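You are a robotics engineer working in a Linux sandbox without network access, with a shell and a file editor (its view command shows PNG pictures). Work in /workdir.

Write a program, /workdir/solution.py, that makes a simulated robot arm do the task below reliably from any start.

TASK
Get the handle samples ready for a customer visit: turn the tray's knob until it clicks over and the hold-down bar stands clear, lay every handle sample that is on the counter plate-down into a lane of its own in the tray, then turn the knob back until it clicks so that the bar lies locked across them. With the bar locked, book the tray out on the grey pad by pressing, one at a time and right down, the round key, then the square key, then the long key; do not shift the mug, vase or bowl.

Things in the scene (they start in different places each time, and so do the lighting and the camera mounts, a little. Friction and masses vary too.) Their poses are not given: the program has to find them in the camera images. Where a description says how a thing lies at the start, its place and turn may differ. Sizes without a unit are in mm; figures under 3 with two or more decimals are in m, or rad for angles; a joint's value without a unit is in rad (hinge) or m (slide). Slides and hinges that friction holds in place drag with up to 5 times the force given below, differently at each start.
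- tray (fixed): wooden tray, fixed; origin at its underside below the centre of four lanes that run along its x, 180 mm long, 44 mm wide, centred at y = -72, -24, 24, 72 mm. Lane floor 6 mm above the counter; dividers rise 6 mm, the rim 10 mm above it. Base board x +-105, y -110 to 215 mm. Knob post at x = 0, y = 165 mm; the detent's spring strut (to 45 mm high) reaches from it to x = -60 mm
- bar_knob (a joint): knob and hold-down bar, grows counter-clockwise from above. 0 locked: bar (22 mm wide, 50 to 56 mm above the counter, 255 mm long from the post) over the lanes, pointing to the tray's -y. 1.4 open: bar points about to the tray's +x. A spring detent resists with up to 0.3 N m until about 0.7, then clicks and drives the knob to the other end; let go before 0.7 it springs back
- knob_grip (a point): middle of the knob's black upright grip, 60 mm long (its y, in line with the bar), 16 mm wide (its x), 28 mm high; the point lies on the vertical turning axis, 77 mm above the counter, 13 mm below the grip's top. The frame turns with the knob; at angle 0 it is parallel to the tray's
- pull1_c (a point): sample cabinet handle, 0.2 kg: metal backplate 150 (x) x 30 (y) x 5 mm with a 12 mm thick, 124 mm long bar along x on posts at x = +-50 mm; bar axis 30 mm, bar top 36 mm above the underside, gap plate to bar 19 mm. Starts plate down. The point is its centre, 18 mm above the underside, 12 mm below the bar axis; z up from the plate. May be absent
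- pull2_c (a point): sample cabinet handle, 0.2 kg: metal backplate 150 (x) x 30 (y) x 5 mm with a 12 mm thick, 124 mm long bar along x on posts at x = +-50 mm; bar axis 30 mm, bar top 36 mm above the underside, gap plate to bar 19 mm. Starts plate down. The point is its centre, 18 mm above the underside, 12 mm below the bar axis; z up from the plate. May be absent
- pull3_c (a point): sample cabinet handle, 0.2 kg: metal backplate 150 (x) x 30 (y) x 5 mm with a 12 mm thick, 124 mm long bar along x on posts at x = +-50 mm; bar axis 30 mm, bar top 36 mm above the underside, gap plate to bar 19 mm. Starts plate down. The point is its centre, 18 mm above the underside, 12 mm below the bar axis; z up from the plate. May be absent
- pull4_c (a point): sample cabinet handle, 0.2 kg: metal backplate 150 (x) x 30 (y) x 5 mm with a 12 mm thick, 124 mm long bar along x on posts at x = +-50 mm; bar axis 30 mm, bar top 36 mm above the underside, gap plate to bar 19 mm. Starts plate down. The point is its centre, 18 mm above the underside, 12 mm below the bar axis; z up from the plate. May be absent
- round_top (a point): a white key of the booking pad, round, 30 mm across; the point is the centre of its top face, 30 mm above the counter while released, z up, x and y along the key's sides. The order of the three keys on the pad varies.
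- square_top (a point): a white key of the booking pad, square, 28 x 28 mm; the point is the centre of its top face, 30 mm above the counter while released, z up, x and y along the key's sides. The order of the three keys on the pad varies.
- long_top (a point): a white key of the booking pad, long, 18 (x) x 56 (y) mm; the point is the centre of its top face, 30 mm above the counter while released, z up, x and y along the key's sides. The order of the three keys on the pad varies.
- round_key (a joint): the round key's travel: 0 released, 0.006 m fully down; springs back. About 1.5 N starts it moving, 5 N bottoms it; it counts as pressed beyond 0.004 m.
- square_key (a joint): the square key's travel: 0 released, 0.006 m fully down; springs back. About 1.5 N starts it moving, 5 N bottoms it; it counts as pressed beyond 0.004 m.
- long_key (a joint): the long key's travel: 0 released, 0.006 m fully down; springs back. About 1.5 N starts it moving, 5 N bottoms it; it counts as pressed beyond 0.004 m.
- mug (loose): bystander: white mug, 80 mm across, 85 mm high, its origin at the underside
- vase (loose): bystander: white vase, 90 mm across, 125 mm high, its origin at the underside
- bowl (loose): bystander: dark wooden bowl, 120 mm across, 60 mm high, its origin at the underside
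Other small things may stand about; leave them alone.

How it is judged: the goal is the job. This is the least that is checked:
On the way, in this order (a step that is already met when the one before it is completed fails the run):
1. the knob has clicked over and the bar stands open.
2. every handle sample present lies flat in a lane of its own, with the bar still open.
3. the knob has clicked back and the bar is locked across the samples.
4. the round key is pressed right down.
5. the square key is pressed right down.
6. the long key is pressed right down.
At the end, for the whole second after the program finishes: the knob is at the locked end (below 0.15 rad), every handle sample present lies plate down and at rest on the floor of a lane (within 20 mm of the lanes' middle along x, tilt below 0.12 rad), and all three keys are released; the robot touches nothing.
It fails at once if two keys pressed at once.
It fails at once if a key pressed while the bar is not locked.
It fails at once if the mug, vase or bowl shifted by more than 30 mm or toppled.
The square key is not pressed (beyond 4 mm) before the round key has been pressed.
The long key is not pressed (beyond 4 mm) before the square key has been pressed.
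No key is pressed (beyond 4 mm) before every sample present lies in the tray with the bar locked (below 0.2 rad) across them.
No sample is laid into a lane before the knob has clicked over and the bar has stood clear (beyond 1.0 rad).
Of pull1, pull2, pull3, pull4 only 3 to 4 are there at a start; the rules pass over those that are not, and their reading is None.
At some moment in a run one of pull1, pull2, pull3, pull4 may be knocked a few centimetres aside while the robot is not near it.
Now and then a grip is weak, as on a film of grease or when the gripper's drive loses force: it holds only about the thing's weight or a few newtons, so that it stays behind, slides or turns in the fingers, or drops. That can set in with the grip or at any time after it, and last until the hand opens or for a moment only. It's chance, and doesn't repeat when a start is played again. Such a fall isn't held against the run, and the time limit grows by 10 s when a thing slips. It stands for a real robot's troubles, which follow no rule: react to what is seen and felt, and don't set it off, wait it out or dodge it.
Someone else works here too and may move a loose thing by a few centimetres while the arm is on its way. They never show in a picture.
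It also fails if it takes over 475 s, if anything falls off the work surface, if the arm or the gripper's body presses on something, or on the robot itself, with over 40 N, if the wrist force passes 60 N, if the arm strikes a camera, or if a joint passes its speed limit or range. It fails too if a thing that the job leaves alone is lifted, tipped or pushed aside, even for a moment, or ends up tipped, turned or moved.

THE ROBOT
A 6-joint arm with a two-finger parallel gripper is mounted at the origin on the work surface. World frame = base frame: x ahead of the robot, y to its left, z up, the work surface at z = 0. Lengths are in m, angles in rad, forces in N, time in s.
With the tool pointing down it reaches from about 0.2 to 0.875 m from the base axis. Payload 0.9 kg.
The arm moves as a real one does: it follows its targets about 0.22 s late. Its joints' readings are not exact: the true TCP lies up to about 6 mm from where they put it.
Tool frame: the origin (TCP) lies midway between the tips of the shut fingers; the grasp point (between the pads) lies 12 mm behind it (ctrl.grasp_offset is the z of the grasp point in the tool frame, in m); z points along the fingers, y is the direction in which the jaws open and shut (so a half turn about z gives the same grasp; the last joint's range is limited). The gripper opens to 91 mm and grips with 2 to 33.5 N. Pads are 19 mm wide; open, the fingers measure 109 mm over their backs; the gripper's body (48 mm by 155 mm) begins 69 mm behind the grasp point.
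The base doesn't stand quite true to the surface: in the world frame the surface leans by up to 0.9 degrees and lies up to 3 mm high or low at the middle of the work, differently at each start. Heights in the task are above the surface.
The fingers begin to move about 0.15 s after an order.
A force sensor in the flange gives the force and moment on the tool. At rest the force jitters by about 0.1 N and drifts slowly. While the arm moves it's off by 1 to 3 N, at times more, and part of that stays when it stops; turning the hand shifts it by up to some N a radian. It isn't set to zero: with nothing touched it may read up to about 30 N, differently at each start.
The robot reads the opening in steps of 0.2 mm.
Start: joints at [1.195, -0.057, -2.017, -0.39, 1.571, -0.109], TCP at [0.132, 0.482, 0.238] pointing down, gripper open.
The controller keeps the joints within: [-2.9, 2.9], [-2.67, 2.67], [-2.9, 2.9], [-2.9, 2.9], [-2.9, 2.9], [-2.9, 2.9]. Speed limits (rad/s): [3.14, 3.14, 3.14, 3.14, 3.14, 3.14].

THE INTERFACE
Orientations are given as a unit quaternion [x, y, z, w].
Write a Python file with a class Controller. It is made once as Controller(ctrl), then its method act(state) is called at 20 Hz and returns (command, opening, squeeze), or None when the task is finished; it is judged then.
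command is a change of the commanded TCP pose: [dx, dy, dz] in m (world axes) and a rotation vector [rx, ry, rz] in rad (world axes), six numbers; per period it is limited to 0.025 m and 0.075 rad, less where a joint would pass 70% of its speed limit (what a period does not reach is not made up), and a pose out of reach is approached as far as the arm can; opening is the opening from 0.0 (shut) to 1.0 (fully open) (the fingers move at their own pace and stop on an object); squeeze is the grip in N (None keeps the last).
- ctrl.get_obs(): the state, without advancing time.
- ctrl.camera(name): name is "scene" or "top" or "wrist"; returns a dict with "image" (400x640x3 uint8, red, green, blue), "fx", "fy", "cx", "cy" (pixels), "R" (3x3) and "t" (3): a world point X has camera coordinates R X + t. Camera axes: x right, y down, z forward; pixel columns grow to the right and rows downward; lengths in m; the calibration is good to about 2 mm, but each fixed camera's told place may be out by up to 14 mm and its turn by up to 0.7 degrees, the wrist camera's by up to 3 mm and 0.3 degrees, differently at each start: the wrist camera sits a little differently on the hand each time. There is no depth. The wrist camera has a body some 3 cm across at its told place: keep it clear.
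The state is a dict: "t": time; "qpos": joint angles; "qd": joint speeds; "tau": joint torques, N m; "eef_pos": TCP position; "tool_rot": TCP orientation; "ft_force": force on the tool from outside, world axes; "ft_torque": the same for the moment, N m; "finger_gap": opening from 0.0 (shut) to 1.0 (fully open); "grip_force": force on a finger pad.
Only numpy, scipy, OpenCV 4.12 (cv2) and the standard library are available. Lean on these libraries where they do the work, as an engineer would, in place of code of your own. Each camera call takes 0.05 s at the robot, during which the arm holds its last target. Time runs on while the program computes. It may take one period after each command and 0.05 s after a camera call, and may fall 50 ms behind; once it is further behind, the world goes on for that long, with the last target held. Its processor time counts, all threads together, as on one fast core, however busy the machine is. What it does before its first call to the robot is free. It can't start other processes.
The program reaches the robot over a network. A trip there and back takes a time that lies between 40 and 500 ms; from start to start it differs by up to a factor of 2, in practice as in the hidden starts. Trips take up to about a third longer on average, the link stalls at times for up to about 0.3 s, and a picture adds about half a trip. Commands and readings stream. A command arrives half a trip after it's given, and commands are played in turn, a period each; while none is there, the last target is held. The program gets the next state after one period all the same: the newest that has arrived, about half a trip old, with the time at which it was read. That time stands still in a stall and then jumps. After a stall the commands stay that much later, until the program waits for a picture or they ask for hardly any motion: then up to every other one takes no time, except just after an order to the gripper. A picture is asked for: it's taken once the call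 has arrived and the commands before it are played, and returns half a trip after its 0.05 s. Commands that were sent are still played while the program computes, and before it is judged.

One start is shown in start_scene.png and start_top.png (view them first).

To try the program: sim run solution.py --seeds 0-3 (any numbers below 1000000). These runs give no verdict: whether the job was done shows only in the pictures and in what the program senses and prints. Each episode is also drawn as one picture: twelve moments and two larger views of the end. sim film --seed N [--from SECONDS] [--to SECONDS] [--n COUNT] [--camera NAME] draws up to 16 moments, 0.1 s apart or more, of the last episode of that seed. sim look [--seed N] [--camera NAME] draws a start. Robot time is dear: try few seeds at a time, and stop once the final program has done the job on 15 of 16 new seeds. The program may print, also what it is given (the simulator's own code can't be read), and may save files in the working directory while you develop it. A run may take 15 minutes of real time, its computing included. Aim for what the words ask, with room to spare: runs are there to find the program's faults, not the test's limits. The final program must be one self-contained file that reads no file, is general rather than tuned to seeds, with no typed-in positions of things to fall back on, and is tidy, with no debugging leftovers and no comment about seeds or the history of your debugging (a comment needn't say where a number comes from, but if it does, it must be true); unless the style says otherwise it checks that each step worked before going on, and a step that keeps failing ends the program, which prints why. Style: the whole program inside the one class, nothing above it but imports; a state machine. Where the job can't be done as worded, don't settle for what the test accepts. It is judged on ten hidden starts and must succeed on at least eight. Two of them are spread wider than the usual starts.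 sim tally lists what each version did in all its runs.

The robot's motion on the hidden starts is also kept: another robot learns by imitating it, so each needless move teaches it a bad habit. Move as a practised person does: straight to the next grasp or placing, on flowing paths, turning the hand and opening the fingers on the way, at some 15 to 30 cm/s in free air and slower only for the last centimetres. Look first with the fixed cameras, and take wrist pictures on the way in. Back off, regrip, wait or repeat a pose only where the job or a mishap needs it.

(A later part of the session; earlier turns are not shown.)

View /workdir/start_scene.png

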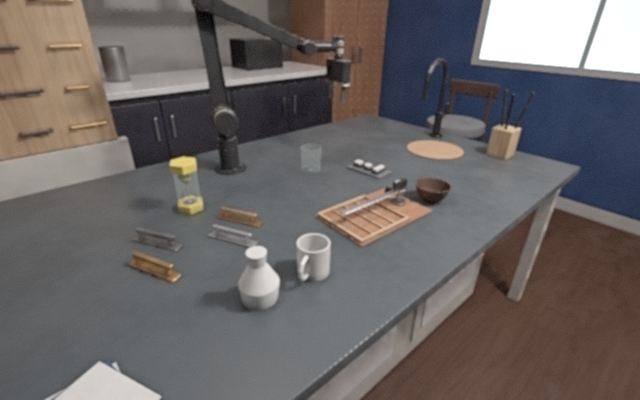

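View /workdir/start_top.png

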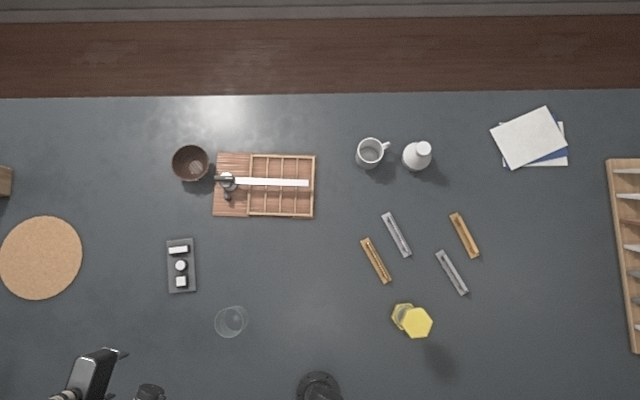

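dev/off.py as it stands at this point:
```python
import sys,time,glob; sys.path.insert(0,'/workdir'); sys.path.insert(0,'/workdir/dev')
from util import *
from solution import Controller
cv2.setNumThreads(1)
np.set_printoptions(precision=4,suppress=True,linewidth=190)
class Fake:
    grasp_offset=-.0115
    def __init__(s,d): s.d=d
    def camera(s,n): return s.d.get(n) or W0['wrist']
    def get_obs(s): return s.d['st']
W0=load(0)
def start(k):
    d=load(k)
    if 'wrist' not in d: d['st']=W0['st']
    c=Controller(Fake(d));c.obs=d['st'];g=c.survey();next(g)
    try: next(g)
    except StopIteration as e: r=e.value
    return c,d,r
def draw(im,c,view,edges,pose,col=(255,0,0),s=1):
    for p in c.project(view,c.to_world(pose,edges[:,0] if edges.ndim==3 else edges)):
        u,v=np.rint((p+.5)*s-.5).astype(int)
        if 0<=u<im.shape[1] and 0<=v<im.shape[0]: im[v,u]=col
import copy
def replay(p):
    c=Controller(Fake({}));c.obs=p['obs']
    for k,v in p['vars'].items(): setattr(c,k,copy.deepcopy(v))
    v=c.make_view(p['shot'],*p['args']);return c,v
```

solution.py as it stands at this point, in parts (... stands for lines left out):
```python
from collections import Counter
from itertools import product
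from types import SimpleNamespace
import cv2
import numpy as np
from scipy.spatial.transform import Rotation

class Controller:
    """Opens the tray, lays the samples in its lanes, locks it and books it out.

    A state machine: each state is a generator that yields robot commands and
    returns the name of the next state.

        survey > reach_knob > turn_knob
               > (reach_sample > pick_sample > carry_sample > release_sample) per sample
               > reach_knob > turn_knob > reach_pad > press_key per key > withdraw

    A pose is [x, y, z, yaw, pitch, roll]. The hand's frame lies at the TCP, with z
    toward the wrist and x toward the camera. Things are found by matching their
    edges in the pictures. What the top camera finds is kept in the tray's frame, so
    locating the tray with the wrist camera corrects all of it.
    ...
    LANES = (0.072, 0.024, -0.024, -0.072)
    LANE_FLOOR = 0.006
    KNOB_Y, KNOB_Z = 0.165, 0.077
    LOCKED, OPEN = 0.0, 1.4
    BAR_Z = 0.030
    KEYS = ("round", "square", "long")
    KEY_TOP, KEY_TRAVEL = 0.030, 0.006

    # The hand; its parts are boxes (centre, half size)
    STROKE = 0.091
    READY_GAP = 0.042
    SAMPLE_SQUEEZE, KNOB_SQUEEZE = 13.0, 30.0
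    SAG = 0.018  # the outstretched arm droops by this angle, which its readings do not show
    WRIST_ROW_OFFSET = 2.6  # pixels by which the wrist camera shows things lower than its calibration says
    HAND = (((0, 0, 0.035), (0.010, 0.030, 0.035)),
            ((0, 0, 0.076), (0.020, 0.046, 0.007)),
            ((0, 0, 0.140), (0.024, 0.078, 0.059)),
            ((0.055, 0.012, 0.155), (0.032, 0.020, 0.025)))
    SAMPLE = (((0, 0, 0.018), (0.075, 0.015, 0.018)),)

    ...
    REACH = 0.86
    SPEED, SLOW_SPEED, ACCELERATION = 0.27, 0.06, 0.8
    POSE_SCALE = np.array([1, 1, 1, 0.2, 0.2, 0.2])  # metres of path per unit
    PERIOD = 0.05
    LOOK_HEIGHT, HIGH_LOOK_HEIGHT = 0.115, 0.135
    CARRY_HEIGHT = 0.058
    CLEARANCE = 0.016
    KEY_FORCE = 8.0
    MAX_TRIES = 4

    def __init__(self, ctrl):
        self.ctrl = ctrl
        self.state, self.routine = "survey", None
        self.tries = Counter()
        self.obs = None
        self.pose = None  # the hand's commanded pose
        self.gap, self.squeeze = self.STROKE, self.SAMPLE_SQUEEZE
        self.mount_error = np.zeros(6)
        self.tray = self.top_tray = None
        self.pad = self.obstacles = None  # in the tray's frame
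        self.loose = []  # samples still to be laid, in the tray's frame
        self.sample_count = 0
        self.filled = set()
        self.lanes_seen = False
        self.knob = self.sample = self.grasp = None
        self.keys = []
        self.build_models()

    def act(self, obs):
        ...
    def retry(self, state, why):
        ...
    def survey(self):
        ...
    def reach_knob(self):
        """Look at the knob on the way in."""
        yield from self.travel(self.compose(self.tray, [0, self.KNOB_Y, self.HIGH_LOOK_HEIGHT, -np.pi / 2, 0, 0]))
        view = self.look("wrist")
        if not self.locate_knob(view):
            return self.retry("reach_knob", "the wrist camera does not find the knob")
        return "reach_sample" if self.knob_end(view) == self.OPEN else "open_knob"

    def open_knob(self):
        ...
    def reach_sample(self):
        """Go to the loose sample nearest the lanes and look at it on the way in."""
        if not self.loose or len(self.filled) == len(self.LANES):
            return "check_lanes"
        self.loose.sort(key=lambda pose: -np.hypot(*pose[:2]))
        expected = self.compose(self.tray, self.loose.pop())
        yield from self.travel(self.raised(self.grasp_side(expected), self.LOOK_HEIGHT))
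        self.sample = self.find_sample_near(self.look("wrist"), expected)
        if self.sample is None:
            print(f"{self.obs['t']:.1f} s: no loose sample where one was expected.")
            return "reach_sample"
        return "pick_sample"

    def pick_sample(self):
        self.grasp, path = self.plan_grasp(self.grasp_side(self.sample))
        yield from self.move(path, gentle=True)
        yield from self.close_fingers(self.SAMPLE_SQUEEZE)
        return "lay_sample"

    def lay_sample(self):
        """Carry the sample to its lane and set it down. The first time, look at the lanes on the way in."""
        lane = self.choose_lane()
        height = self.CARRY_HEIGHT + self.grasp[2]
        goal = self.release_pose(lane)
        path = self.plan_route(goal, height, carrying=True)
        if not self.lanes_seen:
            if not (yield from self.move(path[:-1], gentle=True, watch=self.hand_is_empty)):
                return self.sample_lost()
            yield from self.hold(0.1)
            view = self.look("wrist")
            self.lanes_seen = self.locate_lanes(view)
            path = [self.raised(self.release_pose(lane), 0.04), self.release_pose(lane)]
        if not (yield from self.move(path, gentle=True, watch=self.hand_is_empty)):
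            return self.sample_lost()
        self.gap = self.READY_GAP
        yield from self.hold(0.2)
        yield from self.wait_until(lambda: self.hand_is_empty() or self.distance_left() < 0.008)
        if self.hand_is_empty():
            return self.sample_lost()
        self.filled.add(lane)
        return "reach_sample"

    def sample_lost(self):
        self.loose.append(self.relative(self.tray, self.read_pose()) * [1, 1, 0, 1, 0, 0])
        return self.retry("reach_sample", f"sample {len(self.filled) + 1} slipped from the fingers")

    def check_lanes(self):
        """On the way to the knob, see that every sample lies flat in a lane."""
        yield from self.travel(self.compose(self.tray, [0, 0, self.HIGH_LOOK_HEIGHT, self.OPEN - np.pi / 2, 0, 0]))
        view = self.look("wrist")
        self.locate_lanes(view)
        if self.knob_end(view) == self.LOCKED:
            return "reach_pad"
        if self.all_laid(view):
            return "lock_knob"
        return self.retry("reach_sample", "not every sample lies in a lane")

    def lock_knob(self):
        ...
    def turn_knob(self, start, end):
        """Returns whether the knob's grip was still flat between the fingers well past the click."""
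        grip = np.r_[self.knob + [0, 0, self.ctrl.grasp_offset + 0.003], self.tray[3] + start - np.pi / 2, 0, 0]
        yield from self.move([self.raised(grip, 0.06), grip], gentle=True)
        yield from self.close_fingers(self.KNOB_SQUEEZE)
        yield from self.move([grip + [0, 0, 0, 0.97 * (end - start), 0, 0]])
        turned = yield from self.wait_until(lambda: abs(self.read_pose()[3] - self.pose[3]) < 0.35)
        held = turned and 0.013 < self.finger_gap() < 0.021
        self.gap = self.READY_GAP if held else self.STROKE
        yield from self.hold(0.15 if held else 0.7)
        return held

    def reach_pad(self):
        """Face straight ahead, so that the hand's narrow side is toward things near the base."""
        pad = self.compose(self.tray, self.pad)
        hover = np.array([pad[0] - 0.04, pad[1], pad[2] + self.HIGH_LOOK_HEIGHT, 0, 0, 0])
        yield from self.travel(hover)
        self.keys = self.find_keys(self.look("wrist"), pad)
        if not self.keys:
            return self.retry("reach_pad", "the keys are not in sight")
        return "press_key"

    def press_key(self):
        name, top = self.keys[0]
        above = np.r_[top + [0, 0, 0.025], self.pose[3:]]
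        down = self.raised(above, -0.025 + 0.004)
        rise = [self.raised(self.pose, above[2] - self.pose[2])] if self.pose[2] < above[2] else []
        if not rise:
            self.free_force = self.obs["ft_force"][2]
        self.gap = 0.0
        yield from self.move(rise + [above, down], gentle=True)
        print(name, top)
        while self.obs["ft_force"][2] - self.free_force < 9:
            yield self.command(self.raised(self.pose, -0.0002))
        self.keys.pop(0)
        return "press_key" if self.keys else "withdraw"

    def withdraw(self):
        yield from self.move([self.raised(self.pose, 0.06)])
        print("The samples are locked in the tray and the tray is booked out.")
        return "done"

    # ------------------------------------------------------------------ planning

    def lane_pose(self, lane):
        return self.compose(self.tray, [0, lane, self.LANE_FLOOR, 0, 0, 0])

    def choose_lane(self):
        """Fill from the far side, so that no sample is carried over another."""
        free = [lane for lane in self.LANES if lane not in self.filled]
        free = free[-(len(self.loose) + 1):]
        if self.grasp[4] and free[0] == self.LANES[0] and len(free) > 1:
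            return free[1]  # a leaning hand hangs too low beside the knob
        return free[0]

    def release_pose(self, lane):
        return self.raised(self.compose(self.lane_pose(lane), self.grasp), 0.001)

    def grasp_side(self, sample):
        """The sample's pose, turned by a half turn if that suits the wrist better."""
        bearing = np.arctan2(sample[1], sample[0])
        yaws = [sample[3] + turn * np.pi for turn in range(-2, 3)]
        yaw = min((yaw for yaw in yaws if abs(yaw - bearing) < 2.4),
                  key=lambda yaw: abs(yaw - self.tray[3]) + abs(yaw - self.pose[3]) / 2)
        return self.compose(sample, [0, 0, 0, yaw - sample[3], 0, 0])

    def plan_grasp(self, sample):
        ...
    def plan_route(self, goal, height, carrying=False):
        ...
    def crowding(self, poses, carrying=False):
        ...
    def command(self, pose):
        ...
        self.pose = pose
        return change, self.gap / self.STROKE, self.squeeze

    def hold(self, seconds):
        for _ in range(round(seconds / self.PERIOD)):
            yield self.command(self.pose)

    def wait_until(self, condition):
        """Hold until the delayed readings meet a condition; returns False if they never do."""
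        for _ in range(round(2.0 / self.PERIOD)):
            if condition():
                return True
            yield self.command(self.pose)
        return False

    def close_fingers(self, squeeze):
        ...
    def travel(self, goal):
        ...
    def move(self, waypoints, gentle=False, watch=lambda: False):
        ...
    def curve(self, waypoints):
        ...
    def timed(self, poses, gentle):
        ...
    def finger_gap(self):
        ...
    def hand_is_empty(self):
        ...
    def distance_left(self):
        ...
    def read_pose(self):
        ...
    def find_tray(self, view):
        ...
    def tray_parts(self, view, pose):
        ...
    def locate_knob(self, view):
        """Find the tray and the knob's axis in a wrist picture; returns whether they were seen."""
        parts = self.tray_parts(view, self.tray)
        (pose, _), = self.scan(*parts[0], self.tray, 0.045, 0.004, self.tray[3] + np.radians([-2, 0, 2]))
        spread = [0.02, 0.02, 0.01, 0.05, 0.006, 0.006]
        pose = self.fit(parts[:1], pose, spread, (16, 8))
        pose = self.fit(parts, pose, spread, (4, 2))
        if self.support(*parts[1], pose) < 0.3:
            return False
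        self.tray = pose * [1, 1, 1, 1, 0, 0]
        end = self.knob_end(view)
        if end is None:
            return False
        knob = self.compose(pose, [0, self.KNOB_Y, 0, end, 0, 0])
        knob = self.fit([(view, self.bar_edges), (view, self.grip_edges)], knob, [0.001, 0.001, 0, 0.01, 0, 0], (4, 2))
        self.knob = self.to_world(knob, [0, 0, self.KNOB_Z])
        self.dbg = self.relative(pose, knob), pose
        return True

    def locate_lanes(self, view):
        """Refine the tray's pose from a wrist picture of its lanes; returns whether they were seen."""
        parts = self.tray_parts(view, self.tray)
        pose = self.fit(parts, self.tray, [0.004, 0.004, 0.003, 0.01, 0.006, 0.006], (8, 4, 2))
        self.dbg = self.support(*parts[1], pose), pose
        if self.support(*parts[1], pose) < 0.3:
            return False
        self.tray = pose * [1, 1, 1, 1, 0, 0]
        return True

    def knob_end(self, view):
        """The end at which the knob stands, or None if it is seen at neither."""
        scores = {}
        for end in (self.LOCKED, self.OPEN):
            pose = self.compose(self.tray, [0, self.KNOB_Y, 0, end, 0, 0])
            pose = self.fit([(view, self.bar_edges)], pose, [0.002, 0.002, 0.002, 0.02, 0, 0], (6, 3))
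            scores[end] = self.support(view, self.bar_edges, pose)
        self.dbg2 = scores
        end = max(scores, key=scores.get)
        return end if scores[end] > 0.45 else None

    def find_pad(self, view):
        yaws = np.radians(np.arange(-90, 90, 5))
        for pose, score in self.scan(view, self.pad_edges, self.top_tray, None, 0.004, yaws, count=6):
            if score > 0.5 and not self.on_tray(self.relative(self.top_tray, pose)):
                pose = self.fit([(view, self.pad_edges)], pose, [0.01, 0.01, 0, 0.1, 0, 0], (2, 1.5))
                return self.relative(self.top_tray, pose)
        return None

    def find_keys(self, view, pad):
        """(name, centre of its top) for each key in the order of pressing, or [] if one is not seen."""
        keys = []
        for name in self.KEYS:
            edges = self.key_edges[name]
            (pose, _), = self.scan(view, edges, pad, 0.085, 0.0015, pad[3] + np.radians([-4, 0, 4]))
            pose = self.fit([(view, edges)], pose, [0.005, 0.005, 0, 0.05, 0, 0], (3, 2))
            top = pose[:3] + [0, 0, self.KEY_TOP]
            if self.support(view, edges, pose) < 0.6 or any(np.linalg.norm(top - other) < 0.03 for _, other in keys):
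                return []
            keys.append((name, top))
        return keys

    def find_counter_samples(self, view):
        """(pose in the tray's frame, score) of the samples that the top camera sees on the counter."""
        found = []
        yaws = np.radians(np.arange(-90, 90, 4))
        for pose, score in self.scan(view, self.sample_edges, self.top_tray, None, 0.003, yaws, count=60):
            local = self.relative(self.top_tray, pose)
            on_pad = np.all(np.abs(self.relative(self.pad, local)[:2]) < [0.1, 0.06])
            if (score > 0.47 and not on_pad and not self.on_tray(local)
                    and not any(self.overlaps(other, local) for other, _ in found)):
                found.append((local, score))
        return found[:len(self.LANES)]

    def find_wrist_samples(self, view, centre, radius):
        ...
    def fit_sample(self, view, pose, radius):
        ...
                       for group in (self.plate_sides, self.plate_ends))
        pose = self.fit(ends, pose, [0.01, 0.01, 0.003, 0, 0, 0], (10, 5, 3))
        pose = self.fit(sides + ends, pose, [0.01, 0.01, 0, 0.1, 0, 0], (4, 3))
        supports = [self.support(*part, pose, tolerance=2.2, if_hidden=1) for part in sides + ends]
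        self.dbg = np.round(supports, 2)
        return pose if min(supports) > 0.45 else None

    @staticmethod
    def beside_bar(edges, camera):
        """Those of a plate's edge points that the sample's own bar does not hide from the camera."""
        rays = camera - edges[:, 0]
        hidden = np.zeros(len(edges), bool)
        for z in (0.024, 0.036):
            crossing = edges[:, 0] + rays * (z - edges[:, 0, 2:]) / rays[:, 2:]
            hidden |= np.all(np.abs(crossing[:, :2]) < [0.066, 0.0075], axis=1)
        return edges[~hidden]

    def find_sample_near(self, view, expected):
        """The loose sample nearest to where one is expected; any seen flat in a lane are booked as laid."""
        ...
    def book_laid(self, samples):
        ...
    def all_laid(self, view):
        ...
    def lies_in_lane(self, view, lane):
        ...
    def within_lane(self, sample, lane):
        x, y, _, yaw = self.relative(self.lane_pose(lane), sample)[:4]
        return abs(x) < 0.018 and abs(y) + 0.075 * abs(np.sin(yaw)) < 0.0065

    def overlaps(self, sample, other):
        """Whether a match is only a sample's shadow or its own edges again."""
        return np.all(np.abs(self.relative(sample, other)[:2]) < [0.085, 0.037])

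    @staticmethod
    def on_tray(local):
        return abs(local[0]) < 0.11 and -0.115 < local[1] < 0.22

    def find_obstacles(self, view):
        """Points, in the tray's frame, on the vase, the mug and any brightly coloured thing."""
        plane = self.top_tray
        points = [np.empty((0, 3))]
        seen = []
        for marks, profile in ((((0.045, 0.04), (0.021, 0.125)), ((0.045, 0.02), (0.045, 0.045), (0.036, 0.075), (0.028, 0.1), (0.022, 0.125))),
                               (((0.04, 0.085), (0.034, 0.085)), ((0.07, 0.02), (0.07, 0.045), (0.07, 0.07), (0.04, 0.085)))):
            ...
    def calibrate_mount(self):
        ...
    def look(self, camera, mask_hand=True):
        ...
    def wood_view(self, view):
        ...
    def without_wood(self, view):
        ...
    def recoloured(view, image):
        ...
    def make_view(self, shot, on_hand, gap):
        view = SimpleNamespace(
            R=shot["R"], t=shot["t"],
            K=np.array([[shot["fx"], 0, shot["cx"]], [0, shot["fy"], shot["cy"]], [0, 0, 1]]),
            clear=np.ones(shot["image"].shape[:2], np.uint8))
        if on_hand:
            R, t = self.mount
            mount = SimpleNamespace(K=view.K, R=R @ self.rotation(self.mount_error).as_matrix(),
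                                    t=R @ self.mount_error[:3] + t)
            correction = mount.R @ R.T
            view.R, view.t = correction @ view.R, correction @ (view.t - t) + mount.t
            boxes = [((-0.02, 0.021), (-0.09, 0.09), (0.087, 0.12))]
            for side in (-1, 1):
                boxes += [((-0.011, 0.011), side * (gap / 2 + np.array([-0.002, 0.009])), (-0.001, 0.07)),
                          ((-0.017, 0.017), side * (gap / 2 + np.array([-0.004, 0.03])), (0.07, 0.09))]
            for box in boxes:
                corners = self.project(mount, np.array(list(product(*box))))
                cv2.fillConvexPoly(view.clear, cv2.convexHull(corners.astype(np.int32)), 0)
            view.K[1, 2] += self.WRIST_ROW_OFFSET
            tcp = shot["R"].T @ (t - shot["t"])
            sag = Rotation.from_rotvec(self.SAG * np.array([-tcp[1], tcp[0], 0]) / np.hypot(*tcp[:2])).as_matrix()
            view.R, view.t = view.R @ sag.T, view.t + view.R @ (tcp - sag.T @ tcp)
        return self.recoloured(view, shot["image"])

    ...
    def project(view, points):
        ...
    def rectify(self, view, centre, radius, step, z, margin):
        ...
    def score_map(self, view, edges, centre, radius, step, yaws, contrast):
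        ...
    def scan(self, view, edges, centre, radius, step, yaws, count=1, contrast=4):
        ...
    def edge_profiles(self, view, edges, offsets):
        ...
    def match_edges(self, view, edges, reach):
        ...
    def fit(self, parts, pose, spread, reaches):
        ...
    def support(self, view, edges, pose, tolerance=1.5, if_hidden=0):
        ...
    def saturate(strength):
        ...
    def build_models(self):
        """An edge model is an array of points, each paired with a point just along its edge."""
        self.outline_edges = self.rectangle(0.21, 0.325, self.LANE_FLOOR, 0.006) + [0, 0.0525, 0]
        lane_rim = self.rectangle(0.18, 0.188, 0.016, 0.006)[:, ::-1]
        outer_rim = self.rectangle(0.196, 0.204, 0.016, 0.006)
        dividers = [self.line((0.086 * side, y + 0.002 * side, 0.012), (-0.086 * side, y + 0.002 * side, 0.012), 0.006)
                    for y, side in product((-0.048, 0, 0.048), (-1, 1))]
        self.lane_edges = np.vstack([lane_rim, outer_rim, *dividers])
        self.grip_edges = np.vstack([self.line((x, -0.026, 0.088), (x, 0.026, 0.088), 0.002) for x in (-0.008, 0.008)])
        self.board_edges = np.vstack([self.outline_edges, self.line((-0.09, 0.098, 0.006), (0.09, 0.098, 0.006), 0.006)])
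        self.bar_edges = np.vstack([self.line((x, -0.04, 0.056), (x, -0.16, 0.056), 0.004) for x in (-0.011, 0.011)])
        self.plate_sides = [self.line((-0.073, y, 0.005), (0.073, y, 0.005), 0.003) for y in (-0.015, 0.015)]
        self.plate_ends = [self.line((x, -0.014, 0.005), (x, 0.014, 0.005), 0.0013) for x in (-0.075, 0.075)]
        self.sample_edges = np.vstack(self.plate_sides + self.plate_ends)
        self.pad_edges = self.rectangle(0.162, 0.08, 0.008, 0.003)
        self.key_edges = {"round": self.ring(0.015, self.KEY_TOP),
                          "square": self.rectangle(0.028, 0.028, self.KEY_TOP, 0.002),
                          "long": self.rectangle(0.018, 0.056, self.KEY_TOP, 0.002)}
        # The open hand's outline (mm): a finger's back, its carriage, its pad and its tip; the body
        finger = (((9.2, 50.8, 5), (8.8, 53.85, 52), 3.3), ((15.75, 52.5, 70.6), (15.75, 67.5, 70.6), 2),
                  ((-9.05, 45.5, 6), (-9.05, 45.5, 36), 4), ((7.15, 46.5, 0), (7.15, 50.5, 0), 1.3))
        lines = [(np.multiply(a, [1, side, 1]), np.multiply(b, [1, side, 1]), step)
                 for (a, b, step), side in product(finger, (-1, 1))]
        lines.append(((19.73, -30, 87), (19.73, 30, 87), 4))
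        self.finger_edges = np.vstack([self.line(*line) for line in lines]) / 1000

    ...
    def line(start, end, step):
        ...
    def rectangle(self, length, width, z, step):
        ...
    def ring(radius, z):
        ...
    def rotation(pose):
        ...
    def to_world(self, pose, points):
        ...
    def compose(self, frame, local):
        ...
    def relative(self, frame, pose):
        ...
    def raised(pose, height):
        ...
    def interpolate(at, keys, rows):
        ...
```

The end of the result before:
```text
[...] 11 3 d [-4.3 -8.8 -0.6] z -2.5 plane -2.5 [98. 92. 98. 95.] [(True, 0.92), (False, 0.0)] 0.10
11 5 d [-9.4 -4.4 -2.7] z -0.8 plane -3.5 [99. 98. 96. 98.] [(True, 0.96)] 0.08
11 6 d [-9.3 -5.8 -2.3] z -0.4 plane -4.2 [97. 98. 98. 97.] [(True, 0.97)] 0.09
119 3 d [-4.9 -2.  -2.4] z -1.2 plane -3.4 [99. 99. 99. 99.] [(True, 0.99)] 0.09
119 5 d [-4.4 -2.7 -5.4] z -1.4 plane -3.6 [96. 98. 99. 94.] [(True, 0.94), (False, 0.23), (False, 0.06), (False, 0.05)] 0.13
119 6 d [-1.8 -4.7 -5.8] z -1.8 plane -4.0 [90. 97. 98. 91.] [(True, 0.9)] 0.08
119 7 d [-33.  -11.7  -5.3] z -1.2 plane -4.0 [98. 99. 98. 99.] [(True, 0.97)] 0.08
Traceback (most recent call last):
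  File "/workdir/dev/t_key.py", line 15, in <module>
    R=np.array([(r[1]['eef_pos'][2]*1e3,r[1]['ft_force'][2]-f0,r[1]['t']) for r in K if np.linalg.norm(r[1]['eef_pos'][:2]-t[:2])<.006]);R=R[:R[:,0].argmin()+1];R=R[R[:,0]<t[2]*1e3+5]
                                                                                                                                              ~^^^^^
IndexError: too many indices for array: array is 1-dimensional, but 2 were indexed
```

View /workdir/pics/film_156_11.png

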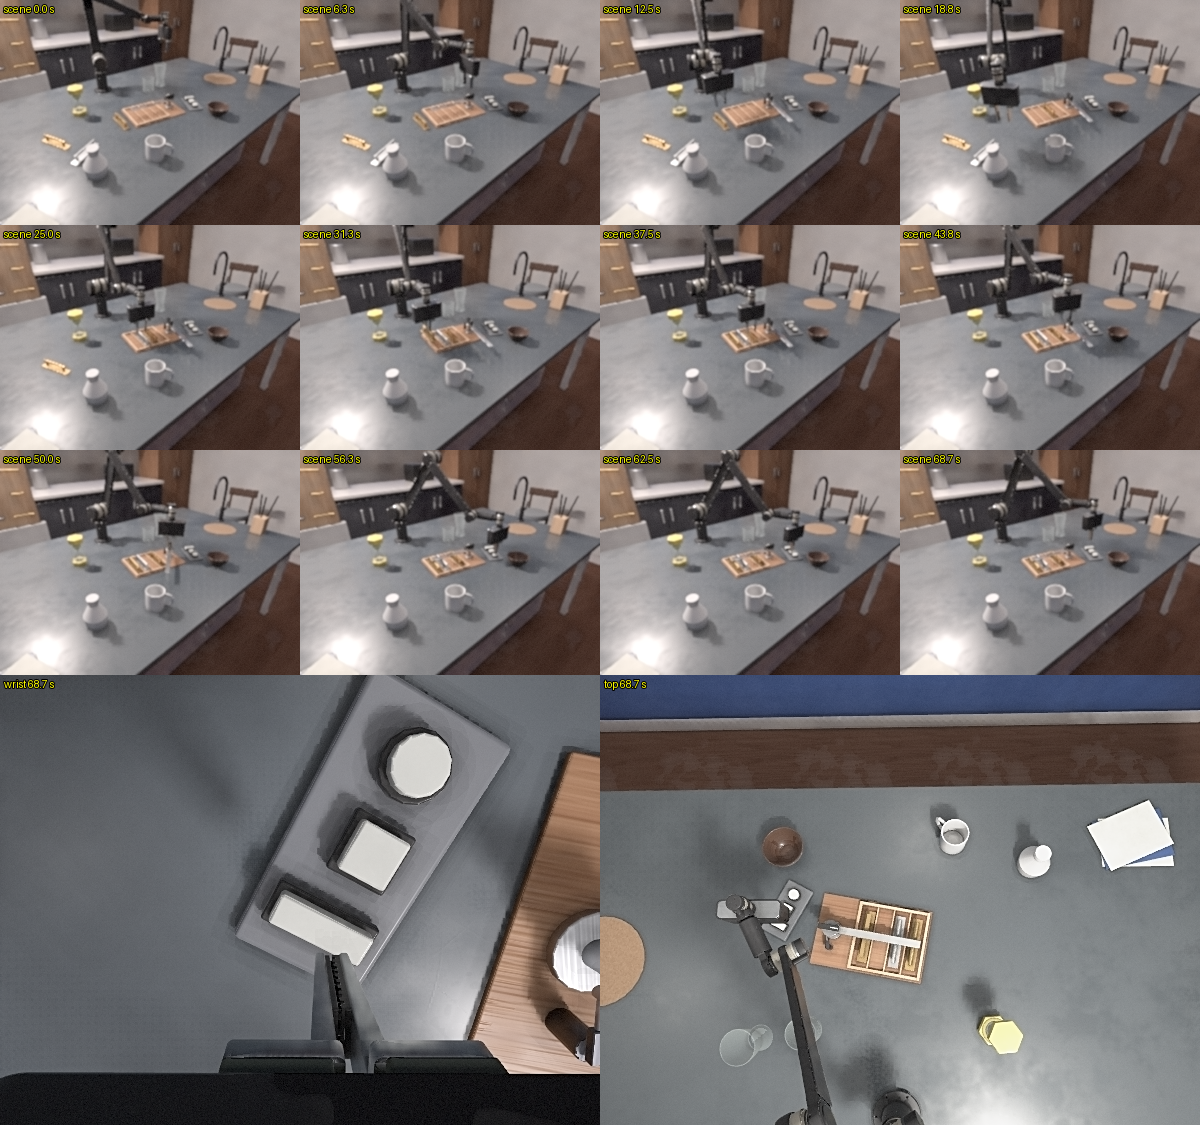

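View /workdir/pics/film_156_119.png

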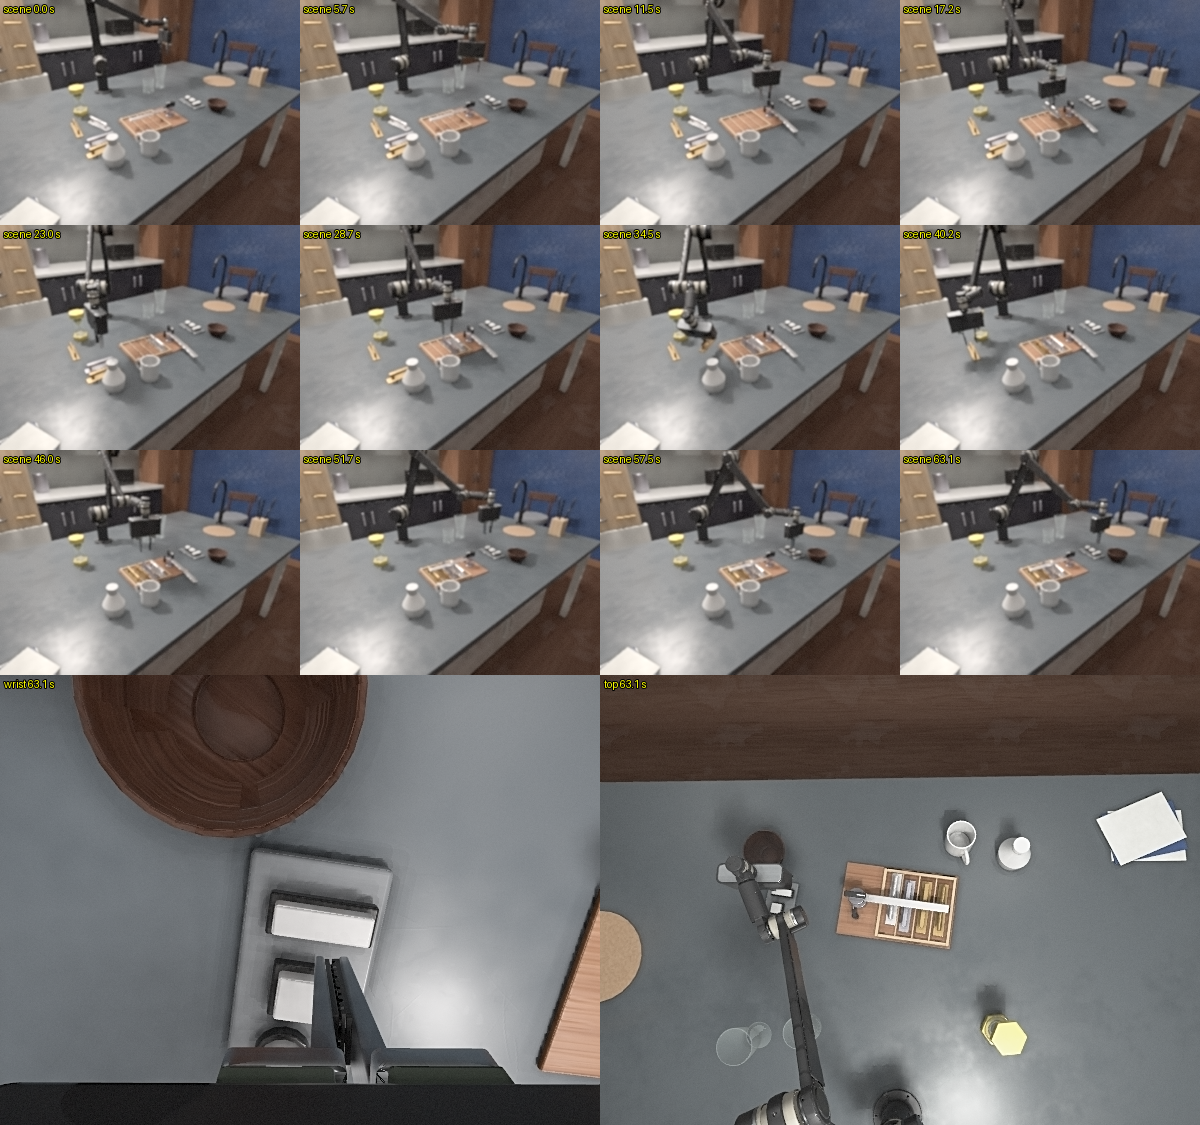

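```bash
cd /workdir; python3 - <<'E'
s=open('solution.py').read()
s=s.replace("            view.K[1, 2] += self.WRIST_ROW_OFFSET\n","            view.K[1, 2] += self.WRIST_ROW_OFFSET\n            view.K[:2, :2] *= self.WRIST_ZOOM\n")
s=s.replace("    WRIST_ROW_OFFSET","    WRIST_ZOOM = 0.986\n    WRIST_ROW_OFFSET",1)
open('solution.py','w').write(s)
E
cd dev; cat > t_par.py <<'E'
from off import *
np.set_printoptions(precision=1)
D={k:readlog(k) for k in('0','3','11','119','6','c3','c6','c11','c15')}
bottom={'0':34.1,'3':25.6,'11':22.6,'119':28.2}
for z,cy,sag in((1,2.6,.018),(.986,2.6,.018),(.986,2.6,.026),(.986,3.5,.026),(.986,1.6,.018)):
    Controller.WRIST_ZOOM,Controller.WRIST_ROW_OFFSET,Controller.SAG=z,cy,sag;A=[];B=[];C=[];T=[];Y=[]
    for k,(L,P) in D.items():
        c,v=replay(P[2+(k[0]=='c')]);c.locate_knob(v);t0=c.dbg[1].copy();kn=c.knob.copy()
        if k in bottom: B.append((c.compose(t0,c.pad)[2]+.024)*1e3-bottom[k]);C.append((kn-P[3]['vars']['knob'])*1e3)
        p=P[11] if k[0]=='c' else [p for p in P if p['state']=='check_lanes'][0]
        _,v=replay(p);c.locate_lanes(v);A.append((c.dbg[1]-t0)*1e3);T.append(t0[4:]*1e3)
        if k[0]=='c':
            c,v=replay(P[7]);c.locate_knob(v);Y.append((c.knob-kn)*1e3)
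    print(z,cy,sag,'lanes-knob',np.mean(A,0),np.std(A,0),'key',np.array(B),'knob shift',np.mean(C,0),'tilt',np.mean(T,0),'yaw0-yaw90',np.mean(Y,0))
L,P=D['119'];p=[p for p in P if p['state']=='reach_pad'][0];c,v=replay(p);print([(n,t*1e3) for n,t in c.find_keys(v,c.compose(c.tray,c.pad))],L[-1][0],L[-1][1]['t'])
E
python3 t_par.py
```

```text
1 2.6 0.018 lanes-knob [-1.  -2.6  0.4 -0.   0.4  3. ] [0.4 0.3 1.7 0.7 3.9 3.6] key [-4.4 -4.1 -3.9 -4.5] knob shift [0. 0. 0.] tilt [ 0.1 -4.7] yaw0-yaw90 [ 0.2 -1.9  0.9]
0.986 2.6 0.018 lanes-knob [-0.1 -1.8  0.4  0.1  1.   1.3] [0.4 0.3 1.3 0.8 2.8 2.9] key [-0.   0.2  0.5 -0. ] knob shift [-0.  -1.1  3.9] tilt [-0.1 -2.2] yaw0-yaw90 [ 1.3 -0.9  0.5]
Traceback (most recent call last):
  File "/workdir/dev/t_par.py", line 13, in <module>
    c,v=replay(P[7]);c.locate_knob(v);Y.append((c.knob-kn)*1e3)
                                                ~~~~~~^~~
TypeError: unsupported operand type(s) for -: 'NoneType' and 'float'
```

```bash
cd /workdir; python3 - <<'E'
s=open('solution.py').read()
def between(a,b,new):
    global s
    i=s.index(a);j=s.index(b,i);s=s[:i]+new+s[j:]
between("    def knob_end(","    def find_pad(",'''    def knob_end(self, view):
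        """The end at which the knob stands: locked if the grey bar is seen across the lanes."""
        line = self.to_world(self.tray, self.line((0, 0.12, 0.056), (0, -0.08, 0.056), 0.002)[:, 0])
        pixels = self.project(view, line)[None].astype(np.float32)
        seen = cv2.remap(view.clear, pixels, None, cv2.INTER_NEAREST)[0] > 0
        red, _, blue = cv2.remap(view.image, pixels, None, cv2.INTER_NEAREST)[0, seen].T.astype(float)
        self.dbg2 = np.mean(red - blue < 25)
        return self.LOCKED if np.mean(red - blue < 25) > 0.7 else self.OPEN

''')
s=s.replace('''        end = self.knob_end(view)
        if end is None:
            return False
        knob = self.compose(pose, [0, self.KNOB_Y, 0, end, 0, 0])''','''        knob = self.compose(pose, [0, self.KNOB_Y, 0, self.knob_end(view), 0, 0])''')
s=s.replace("self.tray = pose * [1, 1, 1, 1, 0, 0]","self.tray = pose")
between("    def lay_sample(self):","        self.gap = self.READY_GAP\n        yield from self.hold(0.2)",'''    def lay_sample(self):
        """Carry the sample to its lane, set it down and check that it was held all the way."""
        lane = self.choose_lane()
        goal = self.raised(self.compose(self.level(self.lane_pose(lane)), self.grasp), 0.001)
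        path = self.plan_route(goal, self.CARRY_HEIGHT + self.grasp[2], carrying=True)
        if not (yield from self.move(path, gentle=True, watch=self.hand_is_empty)):
            return self.sample_lost()
''')
between("    def release_pose(","    def grasp_side(","")
s=s.replace("        self.lanes_seen = False\n","")
between("    def press_key(","    def withdraw(",'''    def press_key(self):
        """Press the next key until the force shows that it has bottomed."""
        name, top = self.keys[0]
        above = np.r_[top + [0, 0, self.KEY_HOP], self.pose[3:]]
        down = self.raised(above, -self.KEY_HOP - self.KEY_TRAVEL - self.key_overtravel)
        rise = self.raised(self.pose, max(above[2] - self.pose[2], 0))
        self.gap = 0.0
        yield from self.move([rise, above, down], gentle=True)
        pressed = yield from self.wait_until(self.key_is_down, 1.0)
        while not pressed and self.pose[2] > down[2] - 0.008:
            yield self.command(self.raised(self.pose, -0.004 * self.PERIOD))
            pressed = self.key_is_down()
        if not pressed:
            return self.retry("reach_pad", f"the {name} key did not go down")
        self.key_overtravel = top[2] - self.KEY_TRAVEL - self.obs["eef_pos"][2] + self.KEY_OVERTRAVEL
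        self.unpressed.pop(0)
        return "press_key" if self.unpressed else "withdraw"

    def key_is_down(self):
        return self.distance_left() < 0.012 and self.obs["ft_force"][2] - self.free_force > self.KEY_FORCE

''')
s=s.replace("        name, top = self.keys[0]\n","        name = self.unpressed[0]\n        top = self.keys[name]\n")
s=s.replace('''            return self.retry("reach_pad", "the keys are not in sight")
''','''            return self.retry("reach_pad", "the keys are not in sight")
        self.free_force = self.obs["ft_force"][2]
''')
s=s.replace("        self.keys = []\n","        self.keys, self.unpressed = {}, list(self.KEYS)\n        self.free_force, self.key_overtravel = 0.0, self.KEY_OVERTRAVEL\n")
s=s.replace("    KEY_FORCE = 8.0\n","    KEY_HOP, KEY_OVERTRAVEL, KEY_FORCE = 0.022, 0.0018, 7.5\n")
between("    def find_keys(","    def find_counter_samples(",'''    def find_keys(self, view, pad):
        """The centre of each key's top by name, or {} if one is not seen."""
        keys = {}
        for name, edges in self.key_edges.items():
            white = self.recoloured(view, view.image[..., 1])
            yaws = pad[3] + np.radians([-4, 0, 4])
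            poses = [self.fit([(white, edges)], pose, [0.005, 0.005, 0, 0.05, 0, 0], (3, 2))
                     for pose, _ in self.scan(view, edges, pad, 0.085, 0.0015, yaws, count=3, contrast=10)]
            support, pose = max(((self.support(white, edges, pose, tolerance=2), pose) for pose in poses), key=lambda match: match[0])
            top = pose[:3] + [0, 0, self.KEY_TOP]
            self.dbg = getattr(self, "dbgk", {}); self.dbg[name] = sorted(round(self.support(white, edges, pose, tolerance=2), 2) for pose in poses); self.dbgk = self.dbg
            if support < 0.6 or any(np.linalg.norm(top - other) < 0.03 for other in keys.values()):
                return {}
            keys[name] = top
        return keys

''')
s=s.replace('''    def wait_until(self, condition):''','''    def wait_until(self, condition, seconds=2.0):''').replace("round(2.0 / self.PERIOD)","round(seconds / self.PERIOD)")
s=s.replace('''    @staticmethod
    def raised(''','''    @staticmethod
    def level(pose):
        return pose * [1, 1, 1, 1, 0, 0]

    @staticmethod
    def raised(''')
s=s.replace("self.travel(self.compose(self.tray, [0, self.KNOB_Y","self.travel(self.compose(self.level(self.tray), [0, self.KNOB_Y").replace("self.travel(self.compose(self.tray, [0, 0,","self.travel(self.compose(self.level(self.tray), [0, 0,")
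s=s.replace("        return self.compose(sample, [0, 0, 0, yaw - sample[3], 0, 0])","        return np.r_[sample[:3], yaw, 0, 0]")
s=s.replace("y, 0.005), (0.073, y, 0.005)","y, 0.0035), (0.073, y, 0.0035)").replace("(x, -0.014, 0.005), (x, 0.014, 0.005)","(x, -0.014, 0.0035), (x, 0.014, 0.0035)")
open('solution.py','w').write(s)
E
cd dev; sed -i 's/for z,cy,sag in(.*:$/for z,cy,sag in((.986,2.6,.018),(.986,2.6,.026),(.986,3.5,.018),(.986,3.5,.026)):/; $d' t_par.py; python3 t_par.py
cat > t_misc.py <<'E'
from off import *
np.set_printoptions(precision=1);out=[]
for k in sys.argv[1:]:
    L,P=readlog(k);s=k
    for p in P[2:]:
        if not p['args'][0]:continue
        c,v=replay(p)
        if p['state']=='reach_knob':c.locate_knob(v);s+=f' knob {c.dbg2:.2f}'
        if p['state']=='check_lanes':c.locate_lanes(v);c.knob_end(v);s+=f' check {c.dbg2:.2f}'
        if p['state']=='reach_pad':
            t=time.process_time();pad=c.compose(c.tray,c.pad);ks=c.find_keys(v,pad);s+=f' {[np.array(a)*100 for a in c.dbg.values()]} {time.process_time()-t:.2f}';im=v.image.copy()
            for n,t in ks.items():draw(im,c,v,c.key_edges[n],np.r_[t-[0,0,.03],pad[3:]])
            out.append(im[:350,150:500])
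    print(s)
if out:save('../m1.png',grid(out,4))
E
python3 t_misc.py 0 3 11 119 c3 c6 c11 c15
```

View /workdir/m1.png

```text
0.986 2.6 0.018 lanes-knob [-0.1 -1.8  0.4 -0.   1.   1. ] [0.4 0.3 1.3 0.7 2.4 2.6] key [-0.   0.2  0.5 -0. ] knob shift [-0.  -1.1  3.9] tilt [-0.1 -2.2] yaw0-yaw90 [ 1.3 -0.9  0.5]
0.986 2.6 0.026 lanes-knob [ 0.2 -1.6  0.1 -0.   2.8  1.9] [0.4 0.3 1.1 1.  2.3 1.7] key [-0.3 -0.1 -0.1 -0.2] knob shift [-0.4 -1.3  4. ] tilt [ 1.4 -4.4] yaw0-yaw90 [ 1.4 -0.8  0.3]
0.986 3.5 0.018 lanes-knob [ 0.5 -1.2  0.3  0.2  0.4  1.4] [0.5 0.4 1.4 0.9 2.2 2.6] key [-0.2  0.   0.4 -0.2] knob shift [-0.1 -1.7  3.7] tilt [ 0.  -2.4] yaw0-yaw90 [ 1.8 -0.2  0.5]
0.986 3.5 0.026 lanes-knob [ 0.8 -0.8 -0.  -0.1  2.4  2. ] [0.5 0.7 1.2 1.  2.2 1.9] key [-0.5 -0.3 -0.3 -0.5] knob shift [-0.5 -1.9  3.8] tilt [ 1.6 -4.5] yaw0-yaw90 [2.  0.3 0.3]
0 knob 1.00 check 0.26 [array([20., 64., 99.]), array([44., 58., 99.]), array([39., 50., 98.])] 0.04
3 knob 1.00 check 0.14 [array([33., 64., 87.]), array([ 2., 62., 99.]), array([23., 36., 99.])] 0.04
11 knob 1.00 check 0.13 check 0.13 [array([22., 72., 99.]), array([43., 55., 99.]), array([47., 49., 98.])] 0.04
119 knob 1.00 check 0.25 [array([29., 66., 99.]), array([52., 61., 99.]), array([73., 79., 99.])] 0.04
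c3 knob 1.00 knob 1.00 knob 1.00 knob 1.00 knob 1.00 knob 1.00 knob 1.00 knob 1.00 knob 1.00 knob 1.00 knob 1.00 knob 1.00 knob 1.00 knob 1.00
c6 knob 1.00 knob 1.00 knob 1.00 knob 1.00 knob 1.00 knob 1.00 knob 1.00 knob 1.00 knob 1.00 knob 1.00 knob 1.00 knob 1.00 knob 1.00 knob 1.00
c11 knob 1.00 knob 1.00 knob 1.00 knob 1.00 knob 1.00 knob 1.00 knob 1.00 knob 1.00 knob 1.00 knob 1.00 knob 1.00 knob 1.00 knob 1.00 knob 1.00
c15 knob 1.00 knob 1.00 knob 1.00 knob 1.00 knob 1.00 knob 1.00 knob 1.00 knob 1.00 knob 1.00 knob 1.00 knob 1.00 knob 1.00 knob 1.00 knob 1.00
```

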